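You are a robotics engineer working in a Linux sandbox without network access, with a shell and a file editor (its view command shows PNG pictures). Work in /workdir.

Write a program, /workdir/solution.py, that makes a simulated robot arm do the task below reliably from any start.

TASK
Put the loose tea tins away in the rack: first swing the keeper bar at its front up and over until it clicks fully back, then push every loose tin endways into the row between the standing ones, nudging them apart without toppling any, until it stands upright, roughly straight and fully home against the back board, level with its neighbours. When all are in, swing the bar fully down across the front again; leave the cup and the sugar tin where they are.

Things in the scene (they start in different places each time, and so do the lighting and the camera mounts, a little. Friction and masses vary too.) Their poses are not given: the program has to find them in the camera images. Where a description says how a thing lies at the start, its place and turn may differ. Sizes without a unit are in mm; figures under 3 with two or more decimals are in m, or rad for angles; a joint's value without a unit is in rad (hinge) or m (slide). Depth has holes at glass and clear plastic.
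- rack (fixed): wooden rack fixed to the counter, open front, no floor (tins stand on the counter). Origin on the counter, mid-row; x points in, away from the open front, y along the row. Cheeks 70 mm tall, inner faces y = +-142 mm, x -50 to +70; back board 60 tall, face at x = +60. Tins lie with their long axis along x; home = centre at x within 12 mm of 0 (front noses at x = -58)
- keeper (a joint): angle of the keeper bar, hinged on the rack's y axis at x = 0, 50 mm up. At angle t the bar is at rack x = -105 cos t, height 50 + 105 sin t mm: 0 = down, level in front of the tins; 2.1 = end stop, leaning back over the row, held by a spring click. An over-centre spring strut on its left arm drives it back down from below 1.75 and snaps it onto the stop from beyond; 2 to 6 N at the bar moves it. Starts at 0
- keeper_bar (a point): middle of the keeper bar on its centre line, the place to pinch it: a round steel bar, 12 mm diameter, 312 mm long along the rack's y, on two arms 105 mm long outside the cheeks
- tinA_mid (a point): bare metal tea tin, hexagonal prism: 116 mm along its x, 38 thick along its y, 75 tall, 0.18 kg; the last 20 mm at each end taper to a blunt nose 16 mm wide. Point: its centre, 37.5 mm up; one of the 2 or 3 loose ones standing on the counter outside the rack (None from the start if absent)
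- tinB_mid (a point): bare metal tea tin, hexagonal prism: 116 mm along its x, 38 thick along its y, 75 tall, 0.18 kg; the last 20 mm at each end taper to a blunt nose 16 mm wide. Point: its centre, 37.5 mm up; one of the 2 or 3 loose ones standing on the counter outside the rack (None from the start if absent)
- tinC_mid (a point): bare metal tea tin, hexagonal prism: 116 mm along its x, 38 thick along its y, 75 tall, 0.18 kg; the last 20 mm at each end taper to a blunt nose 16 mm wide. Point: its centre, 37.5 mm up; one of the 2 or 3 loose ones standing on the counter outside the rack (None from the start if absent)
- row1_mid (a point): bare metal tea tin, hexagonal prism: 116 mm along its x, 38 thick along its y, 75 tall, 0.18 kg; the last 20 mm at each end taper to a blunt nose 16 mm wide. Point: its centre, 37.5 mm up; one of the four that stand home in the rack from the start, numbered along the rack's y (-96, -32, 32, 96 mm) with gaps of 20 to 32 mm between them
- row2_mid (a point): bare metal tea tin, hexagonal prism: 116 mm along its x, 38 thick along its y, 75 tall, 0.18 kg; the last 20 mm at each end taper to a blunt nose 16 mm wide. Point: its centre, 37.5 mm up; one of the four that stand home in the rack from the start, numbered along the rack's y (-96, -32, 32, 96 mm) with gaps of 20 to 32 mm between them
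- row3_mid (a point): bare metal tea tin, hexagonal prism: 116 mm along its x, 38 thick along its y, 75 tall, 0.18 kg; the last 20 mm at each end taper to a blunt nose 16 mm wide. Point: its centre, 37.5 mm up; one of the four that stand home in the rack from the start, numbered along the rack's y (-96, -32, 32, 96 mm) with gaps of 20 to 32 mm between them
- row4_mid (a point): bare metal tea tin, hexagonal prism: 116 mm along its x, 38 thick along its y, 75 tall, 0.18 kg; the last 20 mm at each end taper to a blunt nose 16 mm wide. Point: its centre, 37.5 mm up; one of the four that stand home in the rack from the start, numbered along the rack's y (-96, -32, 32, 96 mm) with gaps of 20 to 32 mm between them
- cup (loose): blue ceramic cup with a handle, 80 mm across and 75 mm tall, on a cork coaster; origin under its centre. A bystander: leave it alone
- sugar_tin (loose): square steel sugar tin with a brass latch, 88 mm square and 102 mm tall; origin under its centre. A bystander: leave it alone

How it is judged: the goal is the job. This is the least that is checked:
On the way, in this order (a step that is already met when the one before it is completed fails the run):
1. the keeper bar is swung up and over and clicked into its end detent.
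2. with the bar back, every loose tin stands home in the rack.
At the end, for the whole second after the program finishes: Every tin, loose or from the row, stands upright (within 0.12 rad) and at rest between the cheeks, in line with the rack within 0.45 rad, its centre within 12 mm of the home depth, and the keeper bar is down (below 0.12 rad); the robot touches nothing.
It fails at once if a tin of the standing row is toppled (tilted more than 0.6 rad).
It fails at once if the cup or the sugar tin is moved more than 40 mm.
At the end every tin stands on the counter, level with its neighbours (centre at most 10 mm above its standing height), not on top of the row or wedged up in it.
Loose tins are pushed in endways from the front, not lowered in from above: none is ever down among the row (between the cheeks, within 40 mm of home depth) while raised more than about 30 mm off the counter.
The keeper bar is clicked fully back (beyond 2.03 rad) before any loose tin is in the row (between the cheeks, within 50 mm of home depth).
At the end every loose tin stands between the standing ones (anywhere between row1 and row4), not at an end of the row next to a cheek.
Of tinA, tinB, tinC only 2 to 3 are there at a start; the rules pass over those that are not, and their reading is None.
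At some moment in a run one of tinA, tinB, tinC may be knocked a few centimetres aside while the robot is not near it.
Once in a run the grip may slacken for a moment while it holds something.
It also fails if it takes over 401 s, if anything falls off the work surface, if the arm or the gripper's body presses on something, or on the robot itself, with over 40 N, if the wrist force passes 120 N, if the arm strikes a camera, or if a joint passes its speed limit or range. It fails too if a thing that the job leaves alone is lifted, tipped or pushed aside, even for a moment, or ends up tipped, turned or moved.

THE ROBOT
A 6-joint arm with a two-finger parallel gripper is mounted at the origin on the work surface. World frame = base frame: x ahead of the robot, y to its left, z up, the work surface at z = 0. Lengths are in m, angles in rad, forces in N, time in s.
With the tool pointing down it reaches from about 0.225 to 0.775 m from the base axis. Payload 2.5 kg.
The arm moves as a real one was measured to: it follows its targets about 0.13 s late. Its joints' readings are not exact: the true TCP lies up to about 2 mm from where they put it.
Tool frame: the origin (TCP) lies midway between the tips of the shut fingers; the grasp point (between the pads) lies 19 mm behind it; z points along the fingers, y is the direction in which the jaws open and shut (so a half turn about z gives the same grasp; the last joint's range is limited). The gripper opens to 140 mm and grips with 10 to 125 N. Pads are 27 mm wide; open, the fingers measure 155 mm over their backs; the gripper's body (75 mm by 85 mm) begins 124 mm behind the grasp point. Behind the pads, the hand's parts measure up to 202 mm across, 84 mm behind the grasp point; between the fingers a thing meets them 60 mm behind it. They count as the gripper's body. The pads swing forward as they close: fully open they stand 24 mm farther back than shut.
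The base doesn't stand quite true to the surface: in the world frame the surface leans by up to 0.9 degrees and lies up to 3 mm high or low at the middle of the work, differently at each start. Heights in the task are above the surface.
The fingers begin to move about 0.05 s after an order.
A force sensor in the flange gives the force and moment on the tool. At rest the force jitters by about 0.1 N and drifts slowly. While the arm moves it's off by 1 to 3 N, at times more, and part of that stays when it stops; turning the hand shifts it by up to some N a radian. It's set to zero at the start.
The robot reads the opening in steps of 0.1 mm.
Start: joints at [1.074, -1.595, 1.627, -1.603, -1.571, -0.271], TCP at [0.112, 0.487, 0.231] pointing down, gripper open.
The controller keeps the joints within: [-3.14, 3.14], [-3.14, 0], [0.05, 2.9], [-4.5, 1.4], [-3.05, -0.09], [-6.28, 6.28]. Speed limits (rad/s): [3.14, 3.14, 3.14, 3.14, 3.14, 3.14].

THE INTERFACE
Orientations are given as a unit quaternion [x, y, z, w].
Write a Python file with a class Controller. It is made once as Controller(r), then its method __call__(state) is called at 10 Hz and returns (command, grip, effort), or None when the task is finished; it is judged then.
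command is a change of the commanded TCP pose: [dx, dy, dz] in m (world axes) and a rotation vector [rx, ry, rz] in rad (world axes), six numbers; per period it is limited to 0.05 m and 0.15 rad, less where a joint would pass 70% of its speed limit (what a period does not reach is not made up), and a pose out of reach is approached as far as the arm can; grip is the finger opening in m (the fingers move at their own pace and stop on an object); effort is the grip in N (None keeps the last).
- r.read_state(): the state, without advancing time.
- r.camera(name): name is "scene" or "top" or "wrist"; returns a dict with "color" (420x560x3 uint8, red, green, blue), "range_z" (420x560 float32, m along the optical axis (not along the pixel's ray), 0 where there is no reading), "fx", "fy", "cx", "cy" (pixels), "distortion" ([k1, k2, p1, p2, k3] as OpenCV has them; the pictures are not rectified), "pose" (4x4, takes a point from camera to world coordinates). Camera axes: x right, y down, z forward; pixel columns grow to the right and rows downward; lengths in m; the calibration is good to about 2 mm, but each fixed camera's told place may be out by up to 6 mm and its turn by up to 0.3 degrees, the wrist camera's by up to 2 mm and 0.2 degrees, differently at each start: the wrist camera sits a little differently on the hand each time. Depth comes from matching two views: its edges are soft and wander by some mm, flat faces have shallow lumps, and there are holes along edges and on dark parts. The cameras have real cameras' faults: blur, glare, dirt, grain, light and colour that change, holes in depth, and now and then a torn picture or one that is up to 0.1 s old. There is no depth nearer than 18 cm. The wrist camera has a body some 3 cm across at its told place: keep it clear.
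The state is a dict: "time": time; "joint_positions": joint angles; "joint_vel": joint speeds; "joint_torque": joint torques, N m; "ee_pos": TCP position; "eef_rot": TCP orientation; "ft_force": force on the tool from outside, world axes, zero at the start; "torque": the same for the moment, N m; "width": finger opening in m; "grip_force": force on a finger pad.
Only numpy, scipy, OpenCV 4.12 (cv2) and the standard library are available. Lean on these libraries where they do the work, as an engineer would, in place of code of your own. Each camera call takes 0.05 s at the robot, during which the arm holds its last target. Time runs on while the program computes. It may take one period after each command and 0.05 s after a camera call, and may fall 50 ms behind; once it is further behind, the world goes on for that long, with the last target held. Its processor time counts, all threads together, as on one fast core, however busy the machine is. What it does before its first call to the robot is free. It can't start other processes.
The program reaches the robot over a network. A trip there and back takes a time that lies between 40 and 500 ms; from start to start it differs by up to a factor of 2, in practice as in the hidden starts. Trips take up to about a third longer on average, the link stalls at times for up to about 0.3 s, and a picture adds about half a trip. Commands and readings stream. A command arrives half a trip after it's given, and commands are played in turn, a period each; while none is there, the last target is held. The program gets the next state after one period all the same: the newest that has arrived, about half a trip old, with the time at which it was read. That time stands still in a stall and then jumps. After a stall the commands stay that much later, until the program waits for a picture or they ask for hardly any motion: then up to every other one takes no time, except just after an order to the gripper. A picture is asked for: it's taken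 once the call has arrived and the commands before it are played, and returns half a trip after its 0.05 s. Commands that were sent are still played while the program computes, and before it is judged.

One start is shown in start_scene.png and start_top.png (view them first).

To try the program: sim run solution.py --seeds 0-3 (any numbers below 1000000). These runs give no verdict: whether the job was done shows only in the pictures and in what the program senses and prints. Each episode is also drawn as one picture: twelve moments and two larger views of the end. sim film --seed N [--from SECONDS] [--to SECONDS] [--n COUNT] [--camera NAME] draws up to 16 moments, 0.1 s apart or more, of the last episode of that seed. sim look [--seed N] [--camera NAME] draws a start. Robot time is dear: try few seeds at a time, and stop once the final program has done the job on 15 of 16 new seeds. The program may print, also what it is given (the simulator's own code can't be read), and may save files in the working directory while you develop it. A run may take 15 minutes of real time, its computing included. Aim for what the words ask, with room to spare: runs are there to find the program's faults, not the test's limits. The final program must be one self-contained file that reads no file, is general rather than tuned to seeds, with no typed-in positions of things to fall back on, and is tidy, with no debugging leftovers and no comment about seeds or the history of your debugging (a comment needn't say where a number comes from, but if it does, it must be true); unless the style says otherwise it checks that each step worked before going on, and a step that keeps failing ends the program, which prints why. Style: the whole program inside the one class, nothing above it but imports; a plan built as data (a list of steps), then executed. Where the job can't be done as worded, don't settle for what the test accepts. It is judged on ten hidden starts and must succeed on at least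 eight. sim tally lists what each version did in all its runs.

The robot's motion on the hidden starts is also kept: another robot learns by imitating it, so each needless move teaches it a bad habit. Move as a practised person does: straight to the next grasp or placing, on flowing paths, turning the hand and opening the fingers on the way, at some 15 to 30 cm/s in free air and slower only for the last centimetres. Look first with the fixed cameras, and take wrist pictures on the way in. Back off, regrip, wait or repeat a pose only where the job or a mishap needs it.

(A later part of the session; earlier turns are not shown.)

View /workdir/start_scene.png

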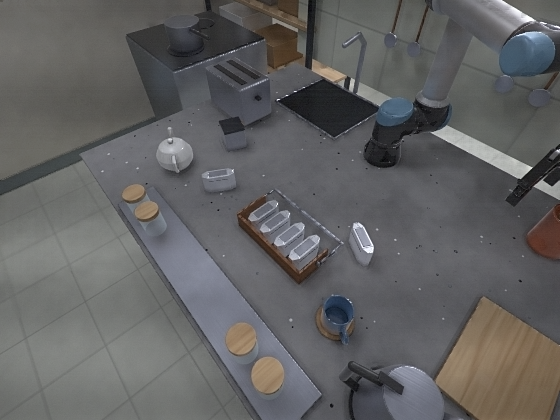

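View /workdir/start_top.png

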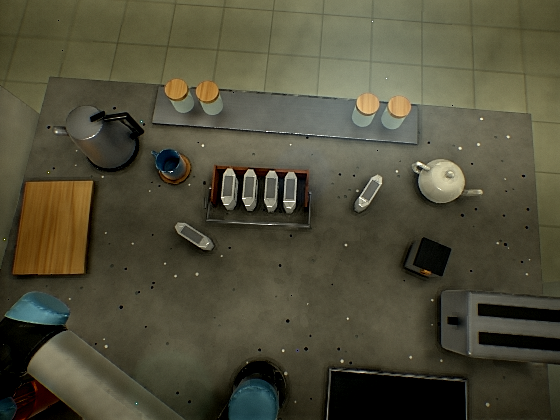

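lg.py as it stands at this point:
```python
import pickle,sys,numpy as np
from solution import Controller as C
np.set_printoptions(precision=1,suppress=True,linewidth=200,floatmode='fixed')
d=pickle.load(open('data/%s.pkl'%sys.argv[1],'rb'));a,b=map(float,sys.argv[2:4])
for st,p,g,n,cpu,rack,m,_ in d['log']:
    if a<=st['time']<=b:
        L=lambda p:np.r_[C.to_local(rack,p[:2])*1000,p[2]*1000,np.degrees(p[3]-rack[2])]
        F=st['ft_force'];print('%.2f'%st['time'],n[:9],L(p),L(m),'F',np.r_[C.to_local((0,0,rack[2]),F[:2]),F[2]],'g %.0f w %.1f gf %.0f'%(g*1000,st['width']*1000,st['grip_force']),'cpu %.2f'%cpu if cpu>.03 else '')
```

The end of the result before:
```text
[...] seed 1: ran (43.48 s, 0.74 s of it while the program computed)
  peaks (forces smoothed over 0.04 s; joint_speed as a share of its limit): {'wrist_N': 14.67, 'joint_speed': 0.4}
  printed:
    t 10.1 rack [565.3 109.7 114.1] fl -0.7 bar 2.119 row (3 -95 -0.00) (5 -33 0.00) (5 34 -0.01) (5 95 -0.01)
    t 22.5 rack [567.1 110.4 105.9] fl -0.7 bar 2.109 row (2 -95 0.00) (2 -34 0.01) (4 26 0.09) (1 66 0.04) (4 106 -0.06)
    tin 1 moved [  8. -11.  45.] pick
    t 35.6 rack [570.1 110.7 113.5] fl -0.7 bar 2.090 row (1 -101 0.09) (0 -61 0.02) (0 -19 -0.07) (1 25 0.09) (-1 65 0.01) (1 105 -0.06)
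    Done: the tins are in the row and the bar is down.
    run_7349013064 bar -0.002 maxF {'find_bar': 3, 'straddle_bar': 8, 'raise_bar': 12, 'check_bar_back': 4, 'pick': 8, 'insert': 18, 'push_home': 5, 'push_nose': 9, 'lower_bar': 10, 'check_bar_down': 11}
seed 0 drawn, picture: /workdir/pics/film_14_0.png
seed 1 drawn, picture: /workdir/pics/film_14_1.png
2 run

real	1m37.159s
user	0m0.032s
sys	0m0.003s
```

View /workdir/pics/film_14_0.png

```bash
cd /workdir; python3 lg.py run_7375458665 5 22; python3 lg.py run_7375458665 48 56
cat > ov.py <<'E'
import pickle,sys,numpy as np,cv2
rows=[]
for f in sys.argv[1:]:
    d=pickle.load(open('data/%s.pkl'%f,'rb'))
    for n,p,st,pose,step in d['pics']:
        if n=='wrist':
            I=p['color'][:300,:,::-1].copy();cv2.putText(I,'%s %.1f'%(step,st['time']),(5,290),0,.6,(0,0,255),2);rows.append(I)
while len(rows)%4: rows.append(rows[0]*0)
cv2.imwrite('a.png',np.vstack([np.hstack(rows[i:i+4]) for i in range(0,len(rows),4)]))
E
python3 ov.py run_7375458665 run_7349013064
```

View /workdir/a.png

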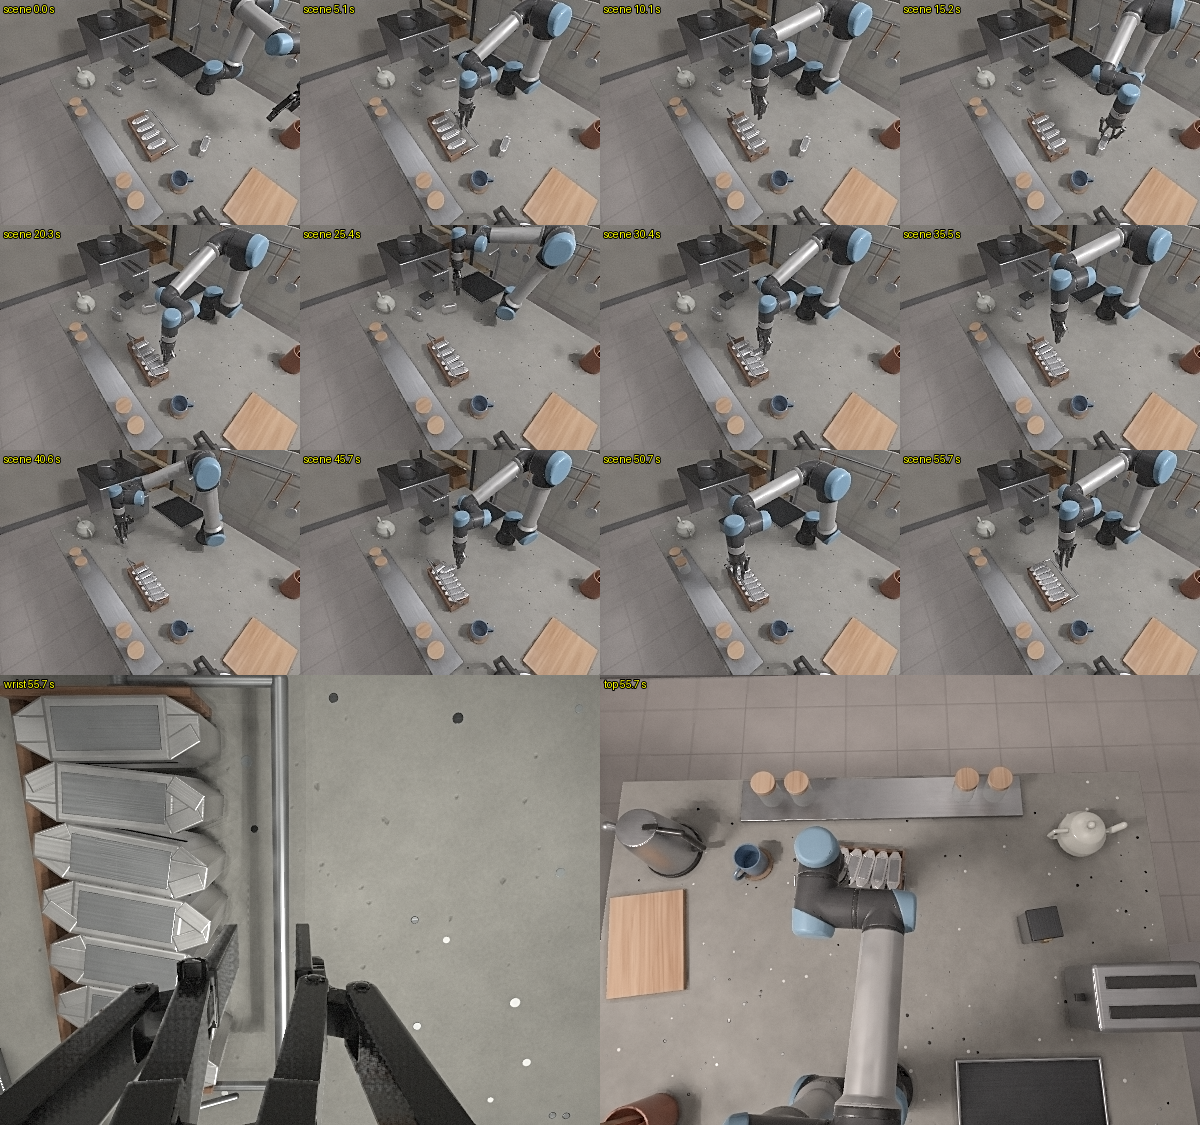

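```text
5.01 straddle_ [-105.0   -0.0   14.2   90.0] [-104.9    0.1   45.2   90.0] F [-0.1 -0.4 -0.0] g 32 w 32.0 gf 0 
5.08 raise_bar [-105.0   -0.0   14.2   90.0] [-104.9    0.0   37.7   90.0] F [-0.6 -0.8 -0.7] g 32 w 32.0 gf 0 
5.22 raise_bar [-105.0   -0.0   14.2   90.0] [-105.0    0.0   23.2   90.0] F [ 0.0 -0.6  0.2] g 0 w 32.0 gf 0 
5.31 raise_bar [-105.0   -0.0   14.2   90.0] [-105.2   -0.0   17.4   90.0] F [-0.2 -0.2 -1.3] g 0 w 32.0 gf 0 
5.42 raise_bar [-105.0   -0.0   14.2   90.0] [-105.1   -0.0   14.7   90.0] F [-0.9  0.4 -0.4] g 0 w 32.0 gf 0 
5.52 raise_bar [-105.0   -0.0   14.2   90.0] [-105.0    0.0   14.3   90.0] F [-1.8 -0.5  4.0] g 0 w 11.8 gf 3 
5.62 raise_bar [-105.0   -0.0   17.1   90.0] [-105.2    0.0   14.3   90.0] F [-4.6 -0.4  5.2] g 0 w 11.2 gf 21 
5.71 raise_bar [-104.4   -0.0   25.7   90.0] [-105.2    0.0   14.3   90.0] F [-4.5 -0.5  5.0] g 0 w 11.2 gf 21 
5.82 raise_bar [-102.1   -0.0   39.3   90.0] [-105.2    0.0   14.3   90.0] F [-4.0 -0.2  4.3] g 0 w 11.2 gf 21 
5.89 raise_bar [-98.2  -0.0  53.4  90.0] [-105.3    0.0   14.8   90.0] F [-0.6 -0.3 -3.3] g 0 w 11.2 gf 20 
5.99 raise_bar [-93.0   0.0  67.2  90.0] [-105.3   -0.0   18.3   90.0] F [ 1.0  1.3 -6.4] g 14 w 11.2 gf 20 
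6.11 raise_bar [-86.5   0.0  80.3  90.0] [-104.4   -0.0   28.6   90.0] F [-3.2  0.3 -5.4] g 14 w 11.2 gf 19 
6.21 raise_bar [-78.6  -0.0  92.7  90.0] [-102.1   -0.0   41.2   90.0] F [-7.1 -1.1 -4.2] g 14 w 11.2 gf 19 
6.31 raise_bar [-69.3  -0.0 104.1  90.0] [-97.6   0.0  55.2  90.0] F [-6.1 -0.7 -2.9] g 14 w 14.0 gf 2 
6.39 raise_bar [-58.5  -0.0 114.0  90.0] [-93.0   0.0  66.6  90.0] F [-4.2 -0.4 -3.2] g 14 w 14.0 gf 2 
6.51 raise_bar [-46.3  -0.0 122.1  90.0] [-85.2   0.1  81.8  90.0] F [-5.9 -0.6 -3.3] g 14 w 14.0 gf 2 
6.60 raise_bar [-33.1   0.0 128.5  90.0] [-77.8   0.1  93.0  90.0] F [-4.5 -0.6 -3.1] g 14 w 14.0 gf 2 
6.71 raise_bar [-19.0  -0.0 132.5  90.0] [-67.5   0.1 105.0  90.0] F [-3.3  0.5 -2.3] g 14 w 14.0 gf 2 
6.80 raise_bar [ -4.4   0.0 134.1  90.0] [-57.4   0.1 113.9  90.0] F [-4.8 -0.1 -3.1] g 14 w 14.0 gf 2 
6.89 raise_bar [ 10.3   0.0 133.7  90.0] [-46.3   0.1 121.3  90.0] F [-4.1 -0.1 -1.1] g 14 w 14.0 gf 2 
7.00 raise_bar [ 24.8  -0.0 131.2  90.0] [-32.0   0.1 128.0  90.0] F [-5.8  0.4  1.3] g 14 w 14.0 gf 2 
7.12 raise_bar [ 37.9   0.0 127.1  90.0] [-15.3   0.1 132.7  90.0] F [-5.6  0.8  4.7] g 14 w 14.0 gf 2 
7.21 raise_bar [ 45.8   0.0 123.7  90.0] [ -1.9   0.1 133.9  90.0] F [-4.1  0.4  2.8] g 14 w 14.0 gf 1 
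7.31 raise_bar [ 48.4  -0.0 122.4  90.0] [ 12.8   0.1 133.1  90.0] F [-2.0  0.2  1.4] g 14 w 14.0 gf 1 
7.41 raise_bar [ 48.4  -0.0 122.4  90.0] [ 26.8   0.0 130.3  90.0] F [-1.7  0.7  0.8] g 14 w 14.0 gf 0 
7.48 raise_bar [ 48.4  -0.0 122.4  90.0] [ 35.8  -0.0 127.5  90.0] F [-0.3  0.7 -0.2] g 32 w 14.0 gf 0 
7.60 raise_bar [ 48.4  -0.0 122.4  90.0] [ 44.7  -0.1 123.9  90.0] F [ 0.6  0.4 -1.4] g 32 w 14.0 gf 0 
7.71 check_bar [ 48.4  -0.0 125.3  90.0] [ 47.7  -0.1 122.5  90.0] F [ 0.3  0.5 -1.2] g 32 w 14.0 gf 1 
7.82 check_bar [ 48.4  -0.0 133.9  90.0] [ 48.3  -0.0 122.3  90.0] F [-0.7  0.8 -0.2] g 32 w 31.3 gf 0 
7.89 check_bar [ 48.4  -0.0 148.2  90.0] [ 48.4  -0.0 122.3  90.0] F [-0.5  0.5 -0.1] g 32 w 32.0 gf 0 
8.00 check_bar [ 48.4   0.0 165.6  90.0] [ 48.3   0.0 123.2  90.0] F [-1.0  0.3 -0.3] g 32 w 32.0 gf 0 
8.11 check_bar [ 46.9  -0.0 176.9  88.8] [ 48.3  -0.0 127.8  90.0] F [-0.6  0.2 -0.5] g 32 w 32.0 gf 0 
8.20 check_bar [ 43.5  -0.0 181.5  85.9] [ 48.3  -0.0 136.4  90.0] F [-1.5  0.4 -0.6] g 32 w 32.0 gf 0 
8.31 check_bar [ 37.9   0.0 181.0  81.3] [ 48.4  -0.0 151.9  90.0] F [-1.1 -0.3 -0.4] g 32 w 32.0 gf 0 
8.41 check_bar [ 30.7  -0.0 180.0  75.3] [ 48.1   0.0 166.7  89.5] F [-0.7 -0.1  0.6] g 32 w 32.0 gf 0 
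8.50 check_bar [ 22.2   0.0 178.9  68.2] [ 46.4  -0.0 175.8  88.0] F [-0.2  0.6  0.3] g 32 w 32.0 gf 0 
8.62 check_bar [ 13.6   0.0 177.8  61.1] [ 41.8   0.0 180.4  84.3] F [ 0.4 -1.4 -0.3] g 32 w 32.0 gf 0 
8.71 check_bar [  5.1  -0.0 176.7  54.0] [ 36.3  -0.0 180.5  79.8] F [ 0.8 -1.0  1.0] g 32 w 32.0 gf 0 
8.81 check_bar [ -3.5  -0.0 175.6  46.9] [ 28.9   0.0 179.8  73.7] F [ 1.4  0.2 -0.8] g 32 w 32.0 gf 0 
8.91 check_bar [-12.0  -0.0 174.5  39.8] [ 20.7  -0.0 178.7  66.9] F [ 1.6 -1.2  0.3] g 32 w 32.0 gf 0 
9.01 check_bar [-20.6  -0.0 173.3  32.7] [ 12.2  -0.0 177.7  59.9] F [ 2.1 -0.7  0.9] g 32 w 32.0 gf 0 
9.12 check_bar [-29.1  -0.0 172.2  25.6] [  2.9   0.0 176.5  52.2] F [ 2.1 -1.7  0.6] g 32 w 32.0 gf 0 
9.20 check_bar [-37.7  -0.0 171.1  18.6] [ -4.2   0.0 175.5  46.3] F [ 3.5 -2.2 -0.6] g 32 w 32.0 gf 0 
9.29 check_bar [-45.6  -0.0 170.1  11.9] [-12.0   0.0 174.5  39.8] F [ 4.5 -1.9 -1.1] g 32 w 32.0 gf 0 
9.41 check_bar [-51.9   0.0 169.2   6.7] [-22.0   0.0 173.2  31.5] F [ 3.3 -2.5  1.5] g 32 w 32.0 gf 0 
9.45 check_bar [-56.3  -0.0 168.7   3.1] [-25.6   0.0 172.8  28.6] F [ 4.5 -2.3  0.8] g 32 w 32.0 gf 0 
9.61 check_bar [-58.5  -0.0 168.4   1.3] [-38.9   0.0 171.0  17.5] F [ 6.0 -4.0  1.3] g 32 w 32.0 gf 0 
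9.71 check_bar [-60.0  -0.0 168.2   0.0] [-45.7   0.0 170.1  11.9] F [ 4.4 -4.0 -0.8] g 32 w 32.0 gf 0 
9.80 check_bar [-60.0  -0.0 168.2   0.0] [-51.0   0.0 169.4   7.5] F [ 4.8 -3.9  0.2] g 32 w 32.0 gf 0 
9.91 check_bar [-60.0  -0.0 168.2   0.0] [-55.7   0.0 168.8   3.7] F [ 4.3 -4.3 -0.2] g 32 w 32.0 gf 0 
10.00 check_bar [-60.0  -0.0 168.2   0.0] [-58.0   0.0 168.5   1.7] F [ 4.7 -4.5 -0.6] g 32 w 32.0 gf 0 
10.11 pick [-66.8   4.5 168.2   0.3] [-63.0   1.5 168.3   0.2] F [ 4.6 -4.5  0.2] g 52 w 32.0 gf 0 cpu 0.30
10.94 pick [-71.8   9.1 168.3   1.0] [-63.4   1.5 168.2  -0.2] F [ 5.3 -4.9  0.1] g 52 w 32.0 gf 0 
11.05 pick [-81.8  18.1 168.3   2.4] [-63.5   1.6 168.2  -0.2] F [ 5.9 -5.0  0.0] g 52 w 34.3 gf 0 
11.15 pick [-96.0  30.8 168.5   4.5] [-65.5   3.4 168.2   0.1] F [ 4.7 -5.4 -0.8] g 52 w 51.9 gf 0 
11.25 pick [-114.0   47.1  168.6    7.1] [-69.8   7.2 168.2   0.7] F [ 5.4 -5.4 -0.0] g 52 w 52.0 gf 0 
11.34 pick [-133.2   64.3  168.8    9.9] [-76.8  13.6 168.3   1.7] F [ 5.0 -5.2 -0.7] g 52 w 52.0 gf 0 
11.43 pick [-152.4   81.6  168.9   12.7] [-87.3  23.2 168.3   3.3] F [ 5.9 -5.9 -1.8] g 52 w 52.0 gf 0 
11.53 pick [-171.5   98.8  169.1   15.5] [-102.7   37.2  168.5    5.5] F [ 5.0 -5.7 -0.4] g 52 w 52.0 gf 0 
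11.63 pick [-190.7  116.1  169.3   18.3] [-120.7   53.5  168.7    8.1] F [ 4.7 -5.6  1.8] g 52 w 52.0 gf 0 
11.72 pick [-209.8  133.3  169.4   21.1] [-138.0   69.2  168.9   10.6] F [ 5.1 -5.3  1.3] g 52 w 52.0 gf 0 
11.84 pick [-229.0  150.5  169.6   23.9] [-160.3   89.3  169.1   13.9] F [ 4.1 -5.2  0.3] g 52 w 52.0 gf 0 
11.93 pick [-247.1  166.8  169.7   26.5] [-177.6  104.9  169.2   16.4] F [ 5.5 -3.5  0.1] g 52 w 52.0 gf 0 
12.01 pick [-261.3  179.6  169.8   28.6] [-190.3  116.2  169.3   18.3] F [ 4.8 -4.8 -1.4] g 52 w 52.0 gf 0 
12.14 pick [-271.3  188.6  169.9   30.0] [-214.7  138.2  169.5   21.8] F [ 5.3 -3.5 -0.9] g 52 w 52.0 gf 0 
12.24 pick [-276.3  193.1  170.0   30.7] [-233.2  154.9  169.7   24.5] F [ 4.0 -1.6 -0.4] g 52 w 52.0 gf 0 
12.31 pick [-279.6  196.1  170.0   31.2] [-244.6  165.1  169.8   26.2] F [ 4.3 -2.4  0.1] g 52 w 52.0 gf 0 
12.43 pick [-279.6  196.1  170.0   31.2] [-261.9  180.5  169.9   28.7] F [ 3.2 -1.4  0.3] g 52 w 52.0 gf 0 
12.53 pick [-279.6  196.1  170.0   31.2] [-271.0  188.4  170.0   30.0] F [ 3.3 -0.4  0.3] g 52 w 52.0 gf 0 
12.64 pick [-279.6  196.1  170.0   31.2] [-276.7  193.5  170.0   30.8] F [ 3.1 -1.7  0.2] g 52 w 52.0 gf 0 
12.74 pick [-279.1  196.7  167.6   31.2] [-279.0  195.6  170.0   31.1] F [ 3.8 -2.2  0.3] g 52 w 52.0 gf 0 cpu 0.06
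13.13 pick [-277.3  198.6  160.4   31.1] [-279.6  196.1  170.0   31.2] F [ 4.1 -2.1  0.3] g 52 w 52.0 gf 0 
13.23 pick [-274.5  201.7  148.5   30.8] [-279.6  196.2  169.9   31.2] F [ 4.3 -2.2  0.1] g 52 w 52.0 gf 0 
13.32 pick [-270.4  206.1  131.7   30.5] [-279.3  196.5  168.8   31.2] F [ 4.0 -3.1  0.5] g 52 w 52.0 gf 0 
13.41 pick [-265.8  211.1  110.8   30.2] [-278.3  197.5  164.9   31.1] F [ 3.5 -2.3  0.4] g 52 w 52.0 gf 0 
13.53 pick [-263.5  213.6   92.4   30.0] [-275.7  200.3  154.7   31.0] F [ 3.0 -1.8  0.8] g 52 w 52.0 gf 0 
13.62 pick [-262.8  214.3   78.5   30.0] [-272.2  204.0  140.7   30.7] F [ 2.9 -2.9 -0.2] g 52 w 52.0 gf 0 
13.72 pick [-262.8  214.3   67.3   30.0] [-268.2  208.3  122.7   30.4] F [ 3.0 -1.8 -1.0] g 52 w 52.0 gf 0 
13.81 pick [-262.8  214.3   56.2   30.0] [-265.6  211.2  108.5   30.2] F [ 2.9 -3.0  0.9] g 52 w 52.0 gf 0 
13.93 pick [-262.8  214.3   45.2   30.0] [-263.6  213.5   89.4   30.0] F [ 3.5 -3.4  0.0] g 52 w 52.0 gf 0 
14.03 pick [-262.8  214.3   37.6   30.0] [-263.0  214.1   76.1   30.0] F [ 3.1 -2.7 -0.2] g 52 w 52.0 gf 0 
14.11 pick [-262.8  214.3   35.1   30.0] [-262.8  214.3   66.4   30.0] F [ 3.9 -2.0  0.9] g 52 w 52.0 gf 0 
14.20 pick [-262.8  214.3   35.1   30.0] [-262.7  214.4   56.2   30.0] F [ 3.8 -2.0  0.0] g 52 w 52.0 gf 0 
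14.32 pick [-262.8  214.3   35.1   30.0] [-262.8  214.3   43.8   30.0] F [ 4.0 -2.0 -0.7] g 0 w 52.0 gf 0 
14.43 pick [-262.8  214.3   35.1   30.0] [-262.9  214.3   37.9   30.0] F [ 3.8 -2.6 -0.7] g 0 w 52.0 gf 0 
14.49 pick [-262.8  214.3   35.1   30.0] [-262.9  214.3   36.1   30.0] F [ 4.0 -2.3 -0.2] g 0 w 52.0 gf 0 
14.62 insert [-262.8  214.3   37.9   30.0] [-262.6  214.4   35.5   30.0] F [ 3.7 -2.8  0.6] g 0 w 36.2 gf 59 
14.71 insert [-262.3  213.3   41.6   29.8] [-262.6  214.5   35.4   30.0] F [ 3.1 -3.0  5.2] g 0 w 36.2 gf 60 
14.82 insert [-259.4  207.3   43.6   28.5] [-262.6  214.5   35.4   30.0] F [ 2.9 -3.0  4.8] g 0 w 36.2 gf 60 
14.93 insert [-254.5  197.0   44.8   26.3] [-263.0  214.2   36.2   30.0] F [ 4.1 -2.7 -2.8] g 0 w 36.2 gf 59 
15.03 insert [-247.7  182.6   45.3   23.3] [-262.7  213.7   39.2   29.9] F [ 3.5 -2.1 -1.9] g 0 w 36.2 gf 59 
15.13 insert [-240.1  166.8   45.5   20.0] [-261.1  210.4   41.9   29.2] F [ 2.0 -1.2 -1.9] g 0 w 36.2 gf 59 
15.22 insert [-232.6  151.0   45.6   16.6] [-257.9  203.7   43.6   27.7] F [ 3.6 -1.0 -1.7] g 0 w 36.2 gf 59 
15.32 insert [-225.1  135.2   45.7   13.3] [-252.9  193.5   44.6   25.6] F [ 3.0 -2.1 -2.4] g 0 w 36.2 gf 59 
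15.43 insert [-217.5  119.4   45.9   10.0] [-245.5  178.2   45.1   22.4] F [ 5.4 -2.3 -1.4] g 0 w 36.2 gf 59 
15.53 insert [-210.0  103.6   46.0    6.7] [-238.1  162.7   45.4   19.1] F [ 3.9 -3.3 -2.5] g 0 w 36.2 gf 59 
15.62 insert [-201.7   89.6   45.8    3.7] [-230.6  146.9   45.5   15.8] F [ 6.2 -2.7 -1.9] g 0 w 36.2 gf 59 
15.73 insert [-191.9   78.4   45.0    1.4] [-222.5  129.8   45.6   12.2] F [ 6.0 -3.2 -1.4] g 0 w 36.2 gf 59 
15.81 insert [-180.5   72.5   43.5    0.1] [-216.8  118.0   45.7    9.7] F [ 4.4 -4.0 -1.4] g 0 w 36.2 gf 59 
15.93 insert [-169.3   72.1   41.6    0.0] [-207.7  100.4   45.7    6.0] F [ 5.2 -3.9 -3.4] g 0 w 36.2 gf 59 
16.02 insert [-159.1   72.5   40.5    0.0] [-199.7   88.4   45.4    3.4] F [ 3.9 -5.6 -2.0] g 0 w 36.2 gf 59 
16.12 insert [-149.7   72.9   39.8    0.0] [-188.7   78.0   44.4    1.3] F [ 4.8 -5.5 -2.4] g 0 w 36.2 gf 59 
16.23 insert [-141.1   73.4   39.4    0.0] [-177.7   73.6   42.9    0.3] F [ 5.0 -5.4 -2.1] g 0 w 36.2 gf 59 
16.32 insert [-133.0   73.9   39.1   -0.0] [-167.0   72.5   41.4    0.1] F [ 4.7 -5.2 -1.7] g 0 w 36.2 gf 59 
16.40 insert [-125.5   74.4   38.9    0.0] [-159.5   72.6   40.6    0.0] F [ 3.6 -5.8 -1.9] g 0 w 36.2 gf 59 
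16.52 insert [-118.4   74.9   38.8    0.0] [-147.8   73.0   39.7   -0.0] F [ 4.4 -4.4 -1.6] g 0 w 36.2 gf 59 
16.62 insert [-111.6   75.4   38.7    0.0] [-139.3   73.5   39.2   -0.0] F [ 4.2 -4.6 -2.5] g 0 w 36.2 gf 59 
16.71 insert [-104.8   75.9   38.6    0.0] [-132.7   73.9   39.0   -0.0] F [ 4.0 -4.3 -1.9] g 0 w 36.2 gf 59 
16.82 insert [-98.0  76.4  38.5   0.0] [-124.5   74.5   38.7   -0.0] F [ 4.6 -4.9 -1.8] g 0 w 36.2 gf 59 
16.93 insert [-91.2  76.9  38.4   0.0] [-116.9   75.0   38.6   -0.0] F [ 5.3 -5.5 -2.4] g 0 w 36.2 gf 59 
17.02 insert [-84.5  77.4  38.4   0.0] [-110.4   75.5   38.5   -0.0] F [ 4.0 -4.8 -1.0] g 0 w 36.2 gf 59 
17.10 insert [-77.8  77.9  38.3   0.0] [-105.4   75.8   38.4   -0.0] F [ 4.9 -4.8 -1.4] g 0 w 36.2 gf 59 
17.19 insert [-75.0  78.1  38.2   0.0] [-99.3  76.3  38.4  -0.0] F [ 4.5 -5.3 -2.1] g 0 w 36.2 gf 59 
17.32 insert [-75.0  78.1  38.2   0.0] [-90.8  76.9  38.3  -0.0] F [ 4.0 -5.4 -2.1] g 0 w 36.2 gf 59 
17.42 insert [-75.0  78.1  38.2   0.0] [-84.1  77.4  38.2  -0.0] F [ 3.9 -5.5 -3.0] g 46 w 36.2 gf 59 
17.52 insert [-75.0  78.1  38.2   0.0] [-78.4  77.5  38.1  -0.0] F [ 2.2 -8.4 -2.6] g 46 w 36.2 gf 59 
17.62 push_home [-77.3  78.1  38.2   0.0] [-76.3  77.3  37.8  -0.0] F [ 1.9 -9.5 -2.8] g 46 w 36.2 gf 59 
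17.71 push_home [-84.0  78.1  37.9   0.0] [-75.3  78.0  38.1  -0.0] F [ 3.8 -4.9 -0.4] g 46 w 45.6 gf 0 
17.83 push_home [-94.1  78.1  37.5   0.0] [-75.0  78.1  38.2  -0.0] F [ 4.0 -4.5 -0.6] g 46 w 46.0 gf 0 
17.89 push_home [-104.4   78.1   37.0    0.0] [-75.4  78.1  38.2  -0.0] F [ 4.4 -4.1 -0.4] g 46 w 46.0 gf 0 
18.01 push_home [-114.5   78.1   36.6    0.0] [-78.5  78.1  38.1  -0.0] F [ 5.0 -4.7 -0.1] g 46 w 46.0 gf 0 
18.12 push_home [-121.2   78.1   36.3    0.0] [-85.8  78.1  37.8  -0.0] F [ 5.5 -4.5 -0.5] g 46 w 46.0 gf 0 
18.22 push_home [-123.5   78.1   36.2    0.0] [-95.2  78.1  37.4  -0.0] F [ 4.3 -6.2 -0.3] g 46 w 46.0 gf 0 
18.32 push_home [-123.5   78.1   36.2    0.0] [-106.2   78.1   37.0   -0.0] F [ 5.3 -5.1  0.7] g 6 w 46.0 gf 0 
18.38 push_home [-123.5   78.1   36.2    0.0] [-110.9   78.1   36.8    0.0] F [ 4.8 -4.3  1.0] g 6 w 46.0 gf 0 
18.52 push_home [-123.5   78.1   36.2    0.0] [-120.6   78.1   36.4    0.0] F [ 4.4 -5.2  0.3] g 6 w 46.0 gf 0 
18.62 push_home [-123.5   78.1   36.2    0.0] [-122.8   78.1   36.4    0.0] F [ 4.3 -4.5 -1.0] g 6 w 42.0 gf 0 
18.72 push_home [-123.5   78.1   36.2    0.0] [-123.3   78.1   36.3    0.0] F [ 4.6 -4.7 -0.2] g 6 w 19.5 gf 0 
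18.82 push_nose [-120.7   78.1   36.2    0.0] [-123.5   78.1   36.2    0.0] F [ 4.6 -4.5 -0.3] g 6 w 6.1 gf 0 
18.93 push_nose [-114.1   78.1   36.2    0.0] [-123.5   78.1   36.2    0.0] F [ 4.8 -4.9 -0.5] g 6 w 6.0 gf 0 
18.99 push_nose [-107.3   78.1   36.2    0.0] [-123.5   78.1   36.2    0.0] F [ 4.7 -5.0 -0.4] g 6 w 6.0 gf 0 
19.12 push_nose [-100.6   78.1   36.2    0.0] [-123.4   78.1   36.3   -0.0] F [ 4.5 -4.7 -0.0] g 6 w 6.0 gf 0 
19.21 push_nose [-94.1  78.1  36.2   0.0] [-121.9   78.1   36.3    0.0] F [ 3.8 -4.6 -0.2] g 6 w 6.0 gf 0 
19.29 push_nose [-88.2  78.1  36.2  -0.0] [-118.3   78.1   36.2    0.0] F [ 3.6 -5.2 -0.7] g 6 w 6.0 gf 0 
19.43 push_nose [-83.0  78.1  36.2  -0.0] [-110.1   78.1   36.3    0.0] F [ 3.8 -4.6 -0.2] g 6 w 6.0 gf 0 
19.52 push_nose [-78.4  78.1  36.2   0.0] [-103.4   78.1   36.3   -0.0] F [ 4.1 -5.4  0.2] g 6 w 6.0 gf 0 
19.62 push_nose [-74.6  78.1  36.2   0.0] [-96.9  78.1  36.2   0.0] F [ 4.0 -4.2  0.2] g 6 w 6.0 gf 0 
19.73 push_nose [-71.6  78.1  36.2   0.0] [-90.3  78.1  36.2   0.0] F [ 3.6 -4.8  0.7] g 6 w 6.0 gf 0 
19.83 push_nose [-69.5  78.1  36.2   0.0] [-84.9  78.1  36.2  -0.0] F [ 3.5 -5.1 -0.4] g 6 w 6.0 gf 0 
19.93 push_nose [-69.5  78.1  36.2   0.0] [-80.5  78.1  36.3  -0.0] F [ 4.3 -5.0  0.5] g 6 w 6.0 gf 0 
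20.02 push_nose [-72.3  78.1  36.2   0.0] [-76.4  78.1  36.2  -0.0] F [ 3.7 -4.8  0.4] g 6 w 6.0 gf 0 
20.12 push_nose [-76.5  78.1  37.8   0.0] [-73.4  78.1  36.2  -0.0] F [-3.9 -5.4  4.7] g 6 w 6.0 gf 4 
20.23 push_nose [-78.6  78.1  46.1   0.0] [-72.9  78.3  35.7   0.0] F [-22.1  -6.1  12.5] g 6 w 6.0 gf 13 
20.32 push_nose [-79.4  78.1  60.3   0.0] [-72.8  78.4  35.6   0.0] F [-23.2  -6.2  14.3] g 6 w 6.0 gf 14 
20.43 push_nose [-79.5  78.0  80.1  -0.0] [-73.4  78.4  35.8   0.0] F [-4.0 -5.0  0.6] g 6 w 6.0 gf 4 
20.52 push_nose [-77.4  75.7 105.0  -0.0] [-74.8  78.1  37.4   0.0] F [ 4.6 -5.2 -0.7] g 6 w 6.0 gf 0 
20.62 push_nose [-72.4  69.7 128.5   0.0] [-77.7  78.1  43.6   0.0] F [ 5.0 -5.1 -2.2] g 6 w 6.0 gf 0 
20.72 push_nose [-67.0  63.3 145.9   0.0] [-79.0  78.1  54.2   0.0] F [ 4.5 -5.3 -2.2] g 6 w 6.0 gf 0 
20.82 push_nose [-63.1  58.7 158.3   0.0] [-79.2  77.9  71.1  -0.0] F [ 3.8 -5.1 -1.7] g 6 w 6.0 gf 0 
20.93 push_nose [-60.8  55.9 165.7   0.0] [-77.6  76.3  95.1   0.0] F [ 3.2 -5.2 -1.8] g 6 w 6.0 gf 0 
21.02 push_nose [-60.0  55.0 168.2   0.0] [-73.7  71.9 118.4   0.0] F [ 3.7 -4.5  0.4] g 6 w 6.0 gf 0 
21.12 push_nose [-60.0  55.0 168.2   0.0] [-69.2  66.5 136.5   0.0] F [ 5.7 -4.3  0.2] g 6 w 6.0 gf 0 
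21.20 push_nose [-60.0  55.0 168.2   0.0] [-65.5  62.1 149.3  -0.0] F [ 5.0 -5.3  1.4] g 6 w 6.0 gf 0 
21.32 push_nose [-60.0  55.0 168.2   0.0] [-61.9  57.6 161.3  -0.0] F [ 4.1 -4.3 -0.1] g 6 w 6.0 gf 0 
21.43 pick [-62.3  50.0 168.3  -0.2] [-59.9  55.9 166.6  -0.1] F [ 5.3 -4.2 -0.0] g 52 w 6.0 gf 0 cpu 0.40
48.53 straddle_ [-59.0 -19.3 168.2  -3.1] [-62.8 -19.9 168.2  -0.1] F [ 4.6 -5.2 -0.4] g 32 w 6.0 gf 0 
48.62 straddle_ [-54.5 -18.5 168.2  -6.7] [-62.8 -19.9 168.2  -0.1] F [ 4.8 -5.4 -0.4] g 32 w 6.0 gf 0 
48.73 straddle_ [-48.0 -17.3 168.3 -11.9] [-62.1 -19.8 168.3  -0.7] F [ 5.1 -5.2  0.0] g 32 w 26.2 gf 0 
48.83 straddle_ [-39.8 -15.9 168.3 -18.4] [-60.3 -19.5 168.3  -2.1] F [ 3.9 -5.4  0.0] g 32 w 32.0 gf 0 
48.93 straddle_ [-31.0 -14.3 168.3 -25.4] [-57.1 -18.9 168.3  -4.7] F [ 4.9 -6.0 -0.5] g 32 w 32.0 gf 0 
49.03 straddle_ [-22.1 -12.8 168.3 -32.5] [-51.9 -18.0 168.3  -8.8] F [ 5.7 -6.7  0.8] g 32 w 32.0 gf 0 
49.14 straddle_ [-13.3 -11.2 168.3 -39.5] [-44.2 -16.7 168.4 -14.9] F [ 2.7 -5.0  0.2] g 32 w 32.0 gf 0 
49.23 straddle_ [ -4.4  -9.6 168.3 -46.5] [-37.4 -15.4 168.4 -20.4] F [ 2.7 -5.2 -0.6] g 32 w 32.0 gf 0 
49.32 straddle_ [  4.4  -8.1 168.3 -53.5] [-29.4 -14.1 168.4 -26.7] F [ 4.8 -5.6  1.7] g 32 w 32.0 gf 0 
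49.43 straddle_ [ 13.3  -6.5 168.4 -60.6] [-19.1 -12.2 168.4 -34.8] F [ 3.0 -8.4  0.8] g 32 w 32.0 gf 0 
49.52 straddle_ [ 22.1  -5.0 168.4 -67.6] [-11.0 -10.8 168.4 -41.3] F [ 3.1 -9.0  1.3] g 32 w 32.0 gf 0 
49.63 straddle_ [ 30.9  -3.4 168.4 -74.6] [ -1.5  -9.1 168.4 -48.8] F [ 3.0 -8.5  0.1] g 32 w 32.0 gf 0 
49.73 straddle_ [ 38.7  -2.0 168.4 -80.8] [  6.2  -7.8 168.4 -54.9] F [  2.2 -10.2   1.4] g 32 w 32.0 gf 0 
49.83 straddle_ [ 44.7  -1.0 168.3 -85.5] [ 15.6  -6.1 168.4 -62.4] F [  1.8 -10.0  -0.2] g 32 w 32.0 gf 0 
49.92 straddle_ [ 48.5  -0.3 164.0 -88.6] [ 22.9  -4.8 168.4 -68.2] F [ 1.0 -8.5 -1.4] g 32 w 32.0 gf 0 
50.02 straddle_ [ 50.2  -0.0 153.2 -89.9] [ 31.4  -3.3 168.4 -74.9] F [ 2.2 -9.6 -0.1] g 32 w 32.0 gf 0 
50.13 straddle_ [ 50.3   0.0 141.2 -90.0] [ 39.9  -1.9 168.3 -81.7] F [ 0.4 -9.3 -0.1] g 32 w 32.0 gf 0 
50.23 straddle_ [ 50.3   0.0 129.5 -90.0] [ 45.3  -0.9 166.5 -85.9] F [ 0.2 -9.5  1.1] g 32 w 32.0 gf 0 
50.33 straddle_ [ 50.3   0.0 117.8 -90.0] [ 48.6  -0.3 160.1 -88.5] F [ -0.5 -10.2   0.5] g 32 w 32.0 gf 0 
50.43 straddle_ [ 50.3   0.0 109.3 -90.0] [ 50.0  -0.1 149.7 -89.6] F [ -0.8 -10.2  -0.1] g 32 w 32.0 gf 0 
50.54 straddle_ [ 50.3   0.0 106.4 -90.0] [ 50.3  -0.0 137.2 -89.9] F [ -1.3 -10.6  -0.6] g 32 w 32.0 gf 0 
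50.63 lower_bar [ 50.3   0.0 106.4 -90.0] [ 50.4   0.0 126.5 -90.0] F [ -1.6 -10.4  -0.0] g 32 w 32.0 gf 0 
50.73 lower_bar [ 50.3   0.0 106.4 -90.0] [ 50.3   0.0 116.1 -90.0] F [-0.3 -9.7  0.4] g 14 w 32.0 gf 0 
50.73 lower_bar [ 47.7   0.0 107.8 -90.0] [ 50.3   0.0 116.1 -90.0] F [-0.3 -9.7  0.4] g 14 w 32.0 gf 0 
50.93 lower_bar [ 39.9   0.0 111.4 -90.0] [ 50.2  -0.0 107.0 -90.0] F [ -0.7 -10.2  -0.4] g 14 w 32.0 gf 0 
51.03 lower_bar [ 26.9  -0.0 115.8 -90.0] [ 50.3  -0.0 106.5 -90.0] F [ -0.5 -10.3   0.3] g 14 w 24.1 gf 0 
51.11 lower_bar [ 12.5   0.0 118.5 -90.0] [ 49.4   0.0 106.4 -90.0] F [ -9.5 -11.6   4.4] g 14 w 14.3 gf 5 
51.22 lower_bar [ -2.2   0.0 119.2 -90.0] [ 48.0  -0.0 107.3 -90.0] F [  1.1 -10.2  -0.3] g 14 w 14.0 gf 0 
51.33 lower_bar [-16.8   0.0 117.9 -90.0] [ 41.3  -0.0 111.0 -90.0] F [ 7.6 -9.6  2.5] g 14 w 14.0 gf 3 
51.43 lower_bar [-31.1   0.0 114.6 -90.0] [ 30.4  -0.0 115.4 -90.0] F [ 5.5 -9.5  3.4] g 14 w 14.0 gf 2 
51.54 lower_bar [-44.8   0.0 109.2 -90.0] [ 15.2  -0.0 118.3 -90.0] F [  2.2 -10.5   1.8] g 14 w 14.0 gf 1 
51.62 lower_bar [-57.6  -0.0 102.1 -90.0] [  2.9  -0.0 119.1 -90.0] F [  1.1 -10.3   1.4] g 14 w 14.0 gf 1 
51.72 lower_bar [-69.3   0.0  93.2 -90.0] [-10.6   0.0 118.4 -90.0] F [ -0.7 -11.1   0.7] g 14 w 14.0 gf 0 
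51.83 lower_bar [-79.6   0.0  82.8 -90.0] [-26.3   0.0 115.4 -90.0] F [ -0.2 -10.4  -0.1] g 14 w 14.0 gf 0 
51.92 lower_bar [-88.4  -0.0  71.0 -90.0] [-40.2   0.1 110.6 -90.0] F [-2.7 -9.8 -1.7] g 14 w 14.0 gf 1 
52.04 lower_bar [-95.4  -0.0  58.1 -90.0] [-55.3   0.1 102.7 -90.0] F [ -1.9 -10.1  -0.7] g 14 w 14.0 gf 1 
52.13 lower_bar [-100.6   -0.0   44.4  -90.0] [-66.2   0.1  94.9 -90.0] F [-2.9 -9.9  1.0] g 14 w 14.0 gf 1 
52.22 lower_bar [-103.7   -0.0   31.0  -90.0] [-75.3   0.2  86.7 -90.0] F [-4.4 -9.2  2.0] g 14 w 14.0 gf 2 
52.33 lower_bar [-104.7   -0.0   22.4  -90.0] [-85.7   0.2  74.5 -90.0] F [-10.3 -10.7   4.9] g 14 w 14.0 gf 5 
52.42 lower_bar [-104.9    0.0   19.5  -90.0] [-93.8   0.2  61.8 -90.0] F [-14.8 -11.4   7.6] g 14 w 14.0 gf 7 
52.52 lower_bar [-104.9    0.0   19.5  -90.0] [-100.2    0.2   48.2  -90.0] F [-19.6 -12.1   6.4] g 14 w 14.2 gf 10 
52.62 lower_bar [-104.9    0.0   19.5  -90.0] [-104.6    0.2   34.8  -90.0] F [-21.0 -11.0   4.1] g 32 w 14.2 gf 10 
52.73 lower_bar [-104.9    0.0   19.5  -90.0] [-106.8    0.2   24.9  -90.0] F [-21.1 -10.0   0.9] g 32 w 14.2 gf 10 
52.83 check_bar [-104.9    0.0   22.3  -90.0] [-107.6    0.2   19.7  -90.0] F [-20.1 -10.9   0.9] g 32 w 14.2 gf 10 
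52.94 check_bar [-104.9    0.0   30.4  -90.0] [-105.8    0.1   19.2  -90.0] F [  0.3 -10.6   0.5] g 32 w 24.0 gf 0 
53.03 check_bar [-104.9    0.0   44.0  -90.0] [-104.9    0.0   19.6  -90.0] F [ -0.4 -10.2   0.2] g 32 w 32.0 gf 0 
53.13 check_bar [-104.9    0.0   63.0  -90.0] [-105.0    0.0   19.8  -90.0] F [ -0.3 -10.2  -0.1] g 32 w 32.0 gf 0 
53.23 check_bar [-104.9    0.0   86.0  -90.0] [-105.0   -0.0   22.4  -90.0] F [  0.1 -10.3  -1.3] g 32 w 32.0 gf 0 
53.34 check_bar [-104.9    0.0  105.1  -90.0] [-105.1   -0.0   30.2  -90.0] F [-1.0 -9.6 -1.3] g 32 w 32.0 gf 0 
53.44 check_bar [-104.9    0.0  118.6  -90.0] [-105.0   -0.0   42.9  -90.0] F [ -0.8 -10.3  -0.4] g 32 w 32.0 gf 0 
53.53 check_bar [-104.9    0.0  126.7  -90.0] [-104.8   -0.0   59.1  -90.0] F [  0.5 -11.7  -2.2] g 32 w 32.0 gf 0 
53.63 check_bar [-104.9    0.0  129.5  -90.0] [-104.5    0.0   80.2  -90.0] F [-0.1 -9.5  0.7] g 32 w 32.0 gf 0 
53.73 check_bar [-104.9    0.0  129.5  -90.0] [-104.4    0.0   99.6  -90.0] F [ -0.9 -10.0   1.1] g 32 w 32.0 gf 0 
53.82 check_bar [-104.9    0.0  129.5  -90.0] [-104.5    0.0  112.2  -90.0] F [ -0.9 -10.7   0.4] g 32 w 32.0 gf 0 
53.94 check_bar [-104.9    0.0  129.5  -90.0] [-104.6    0.0  124.3  -90.0] F [ -0.0 -10.4   0.0] g 32 w 32.0 gf 0 
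54.02 check_bar [-104.9    0.0  129.5  -90.0] [-104.7    0.0  127.9  -90.0] F [ -0.7 -10.2   0.2] g 32 w 32.0 gf 0 cpu 0.04
```

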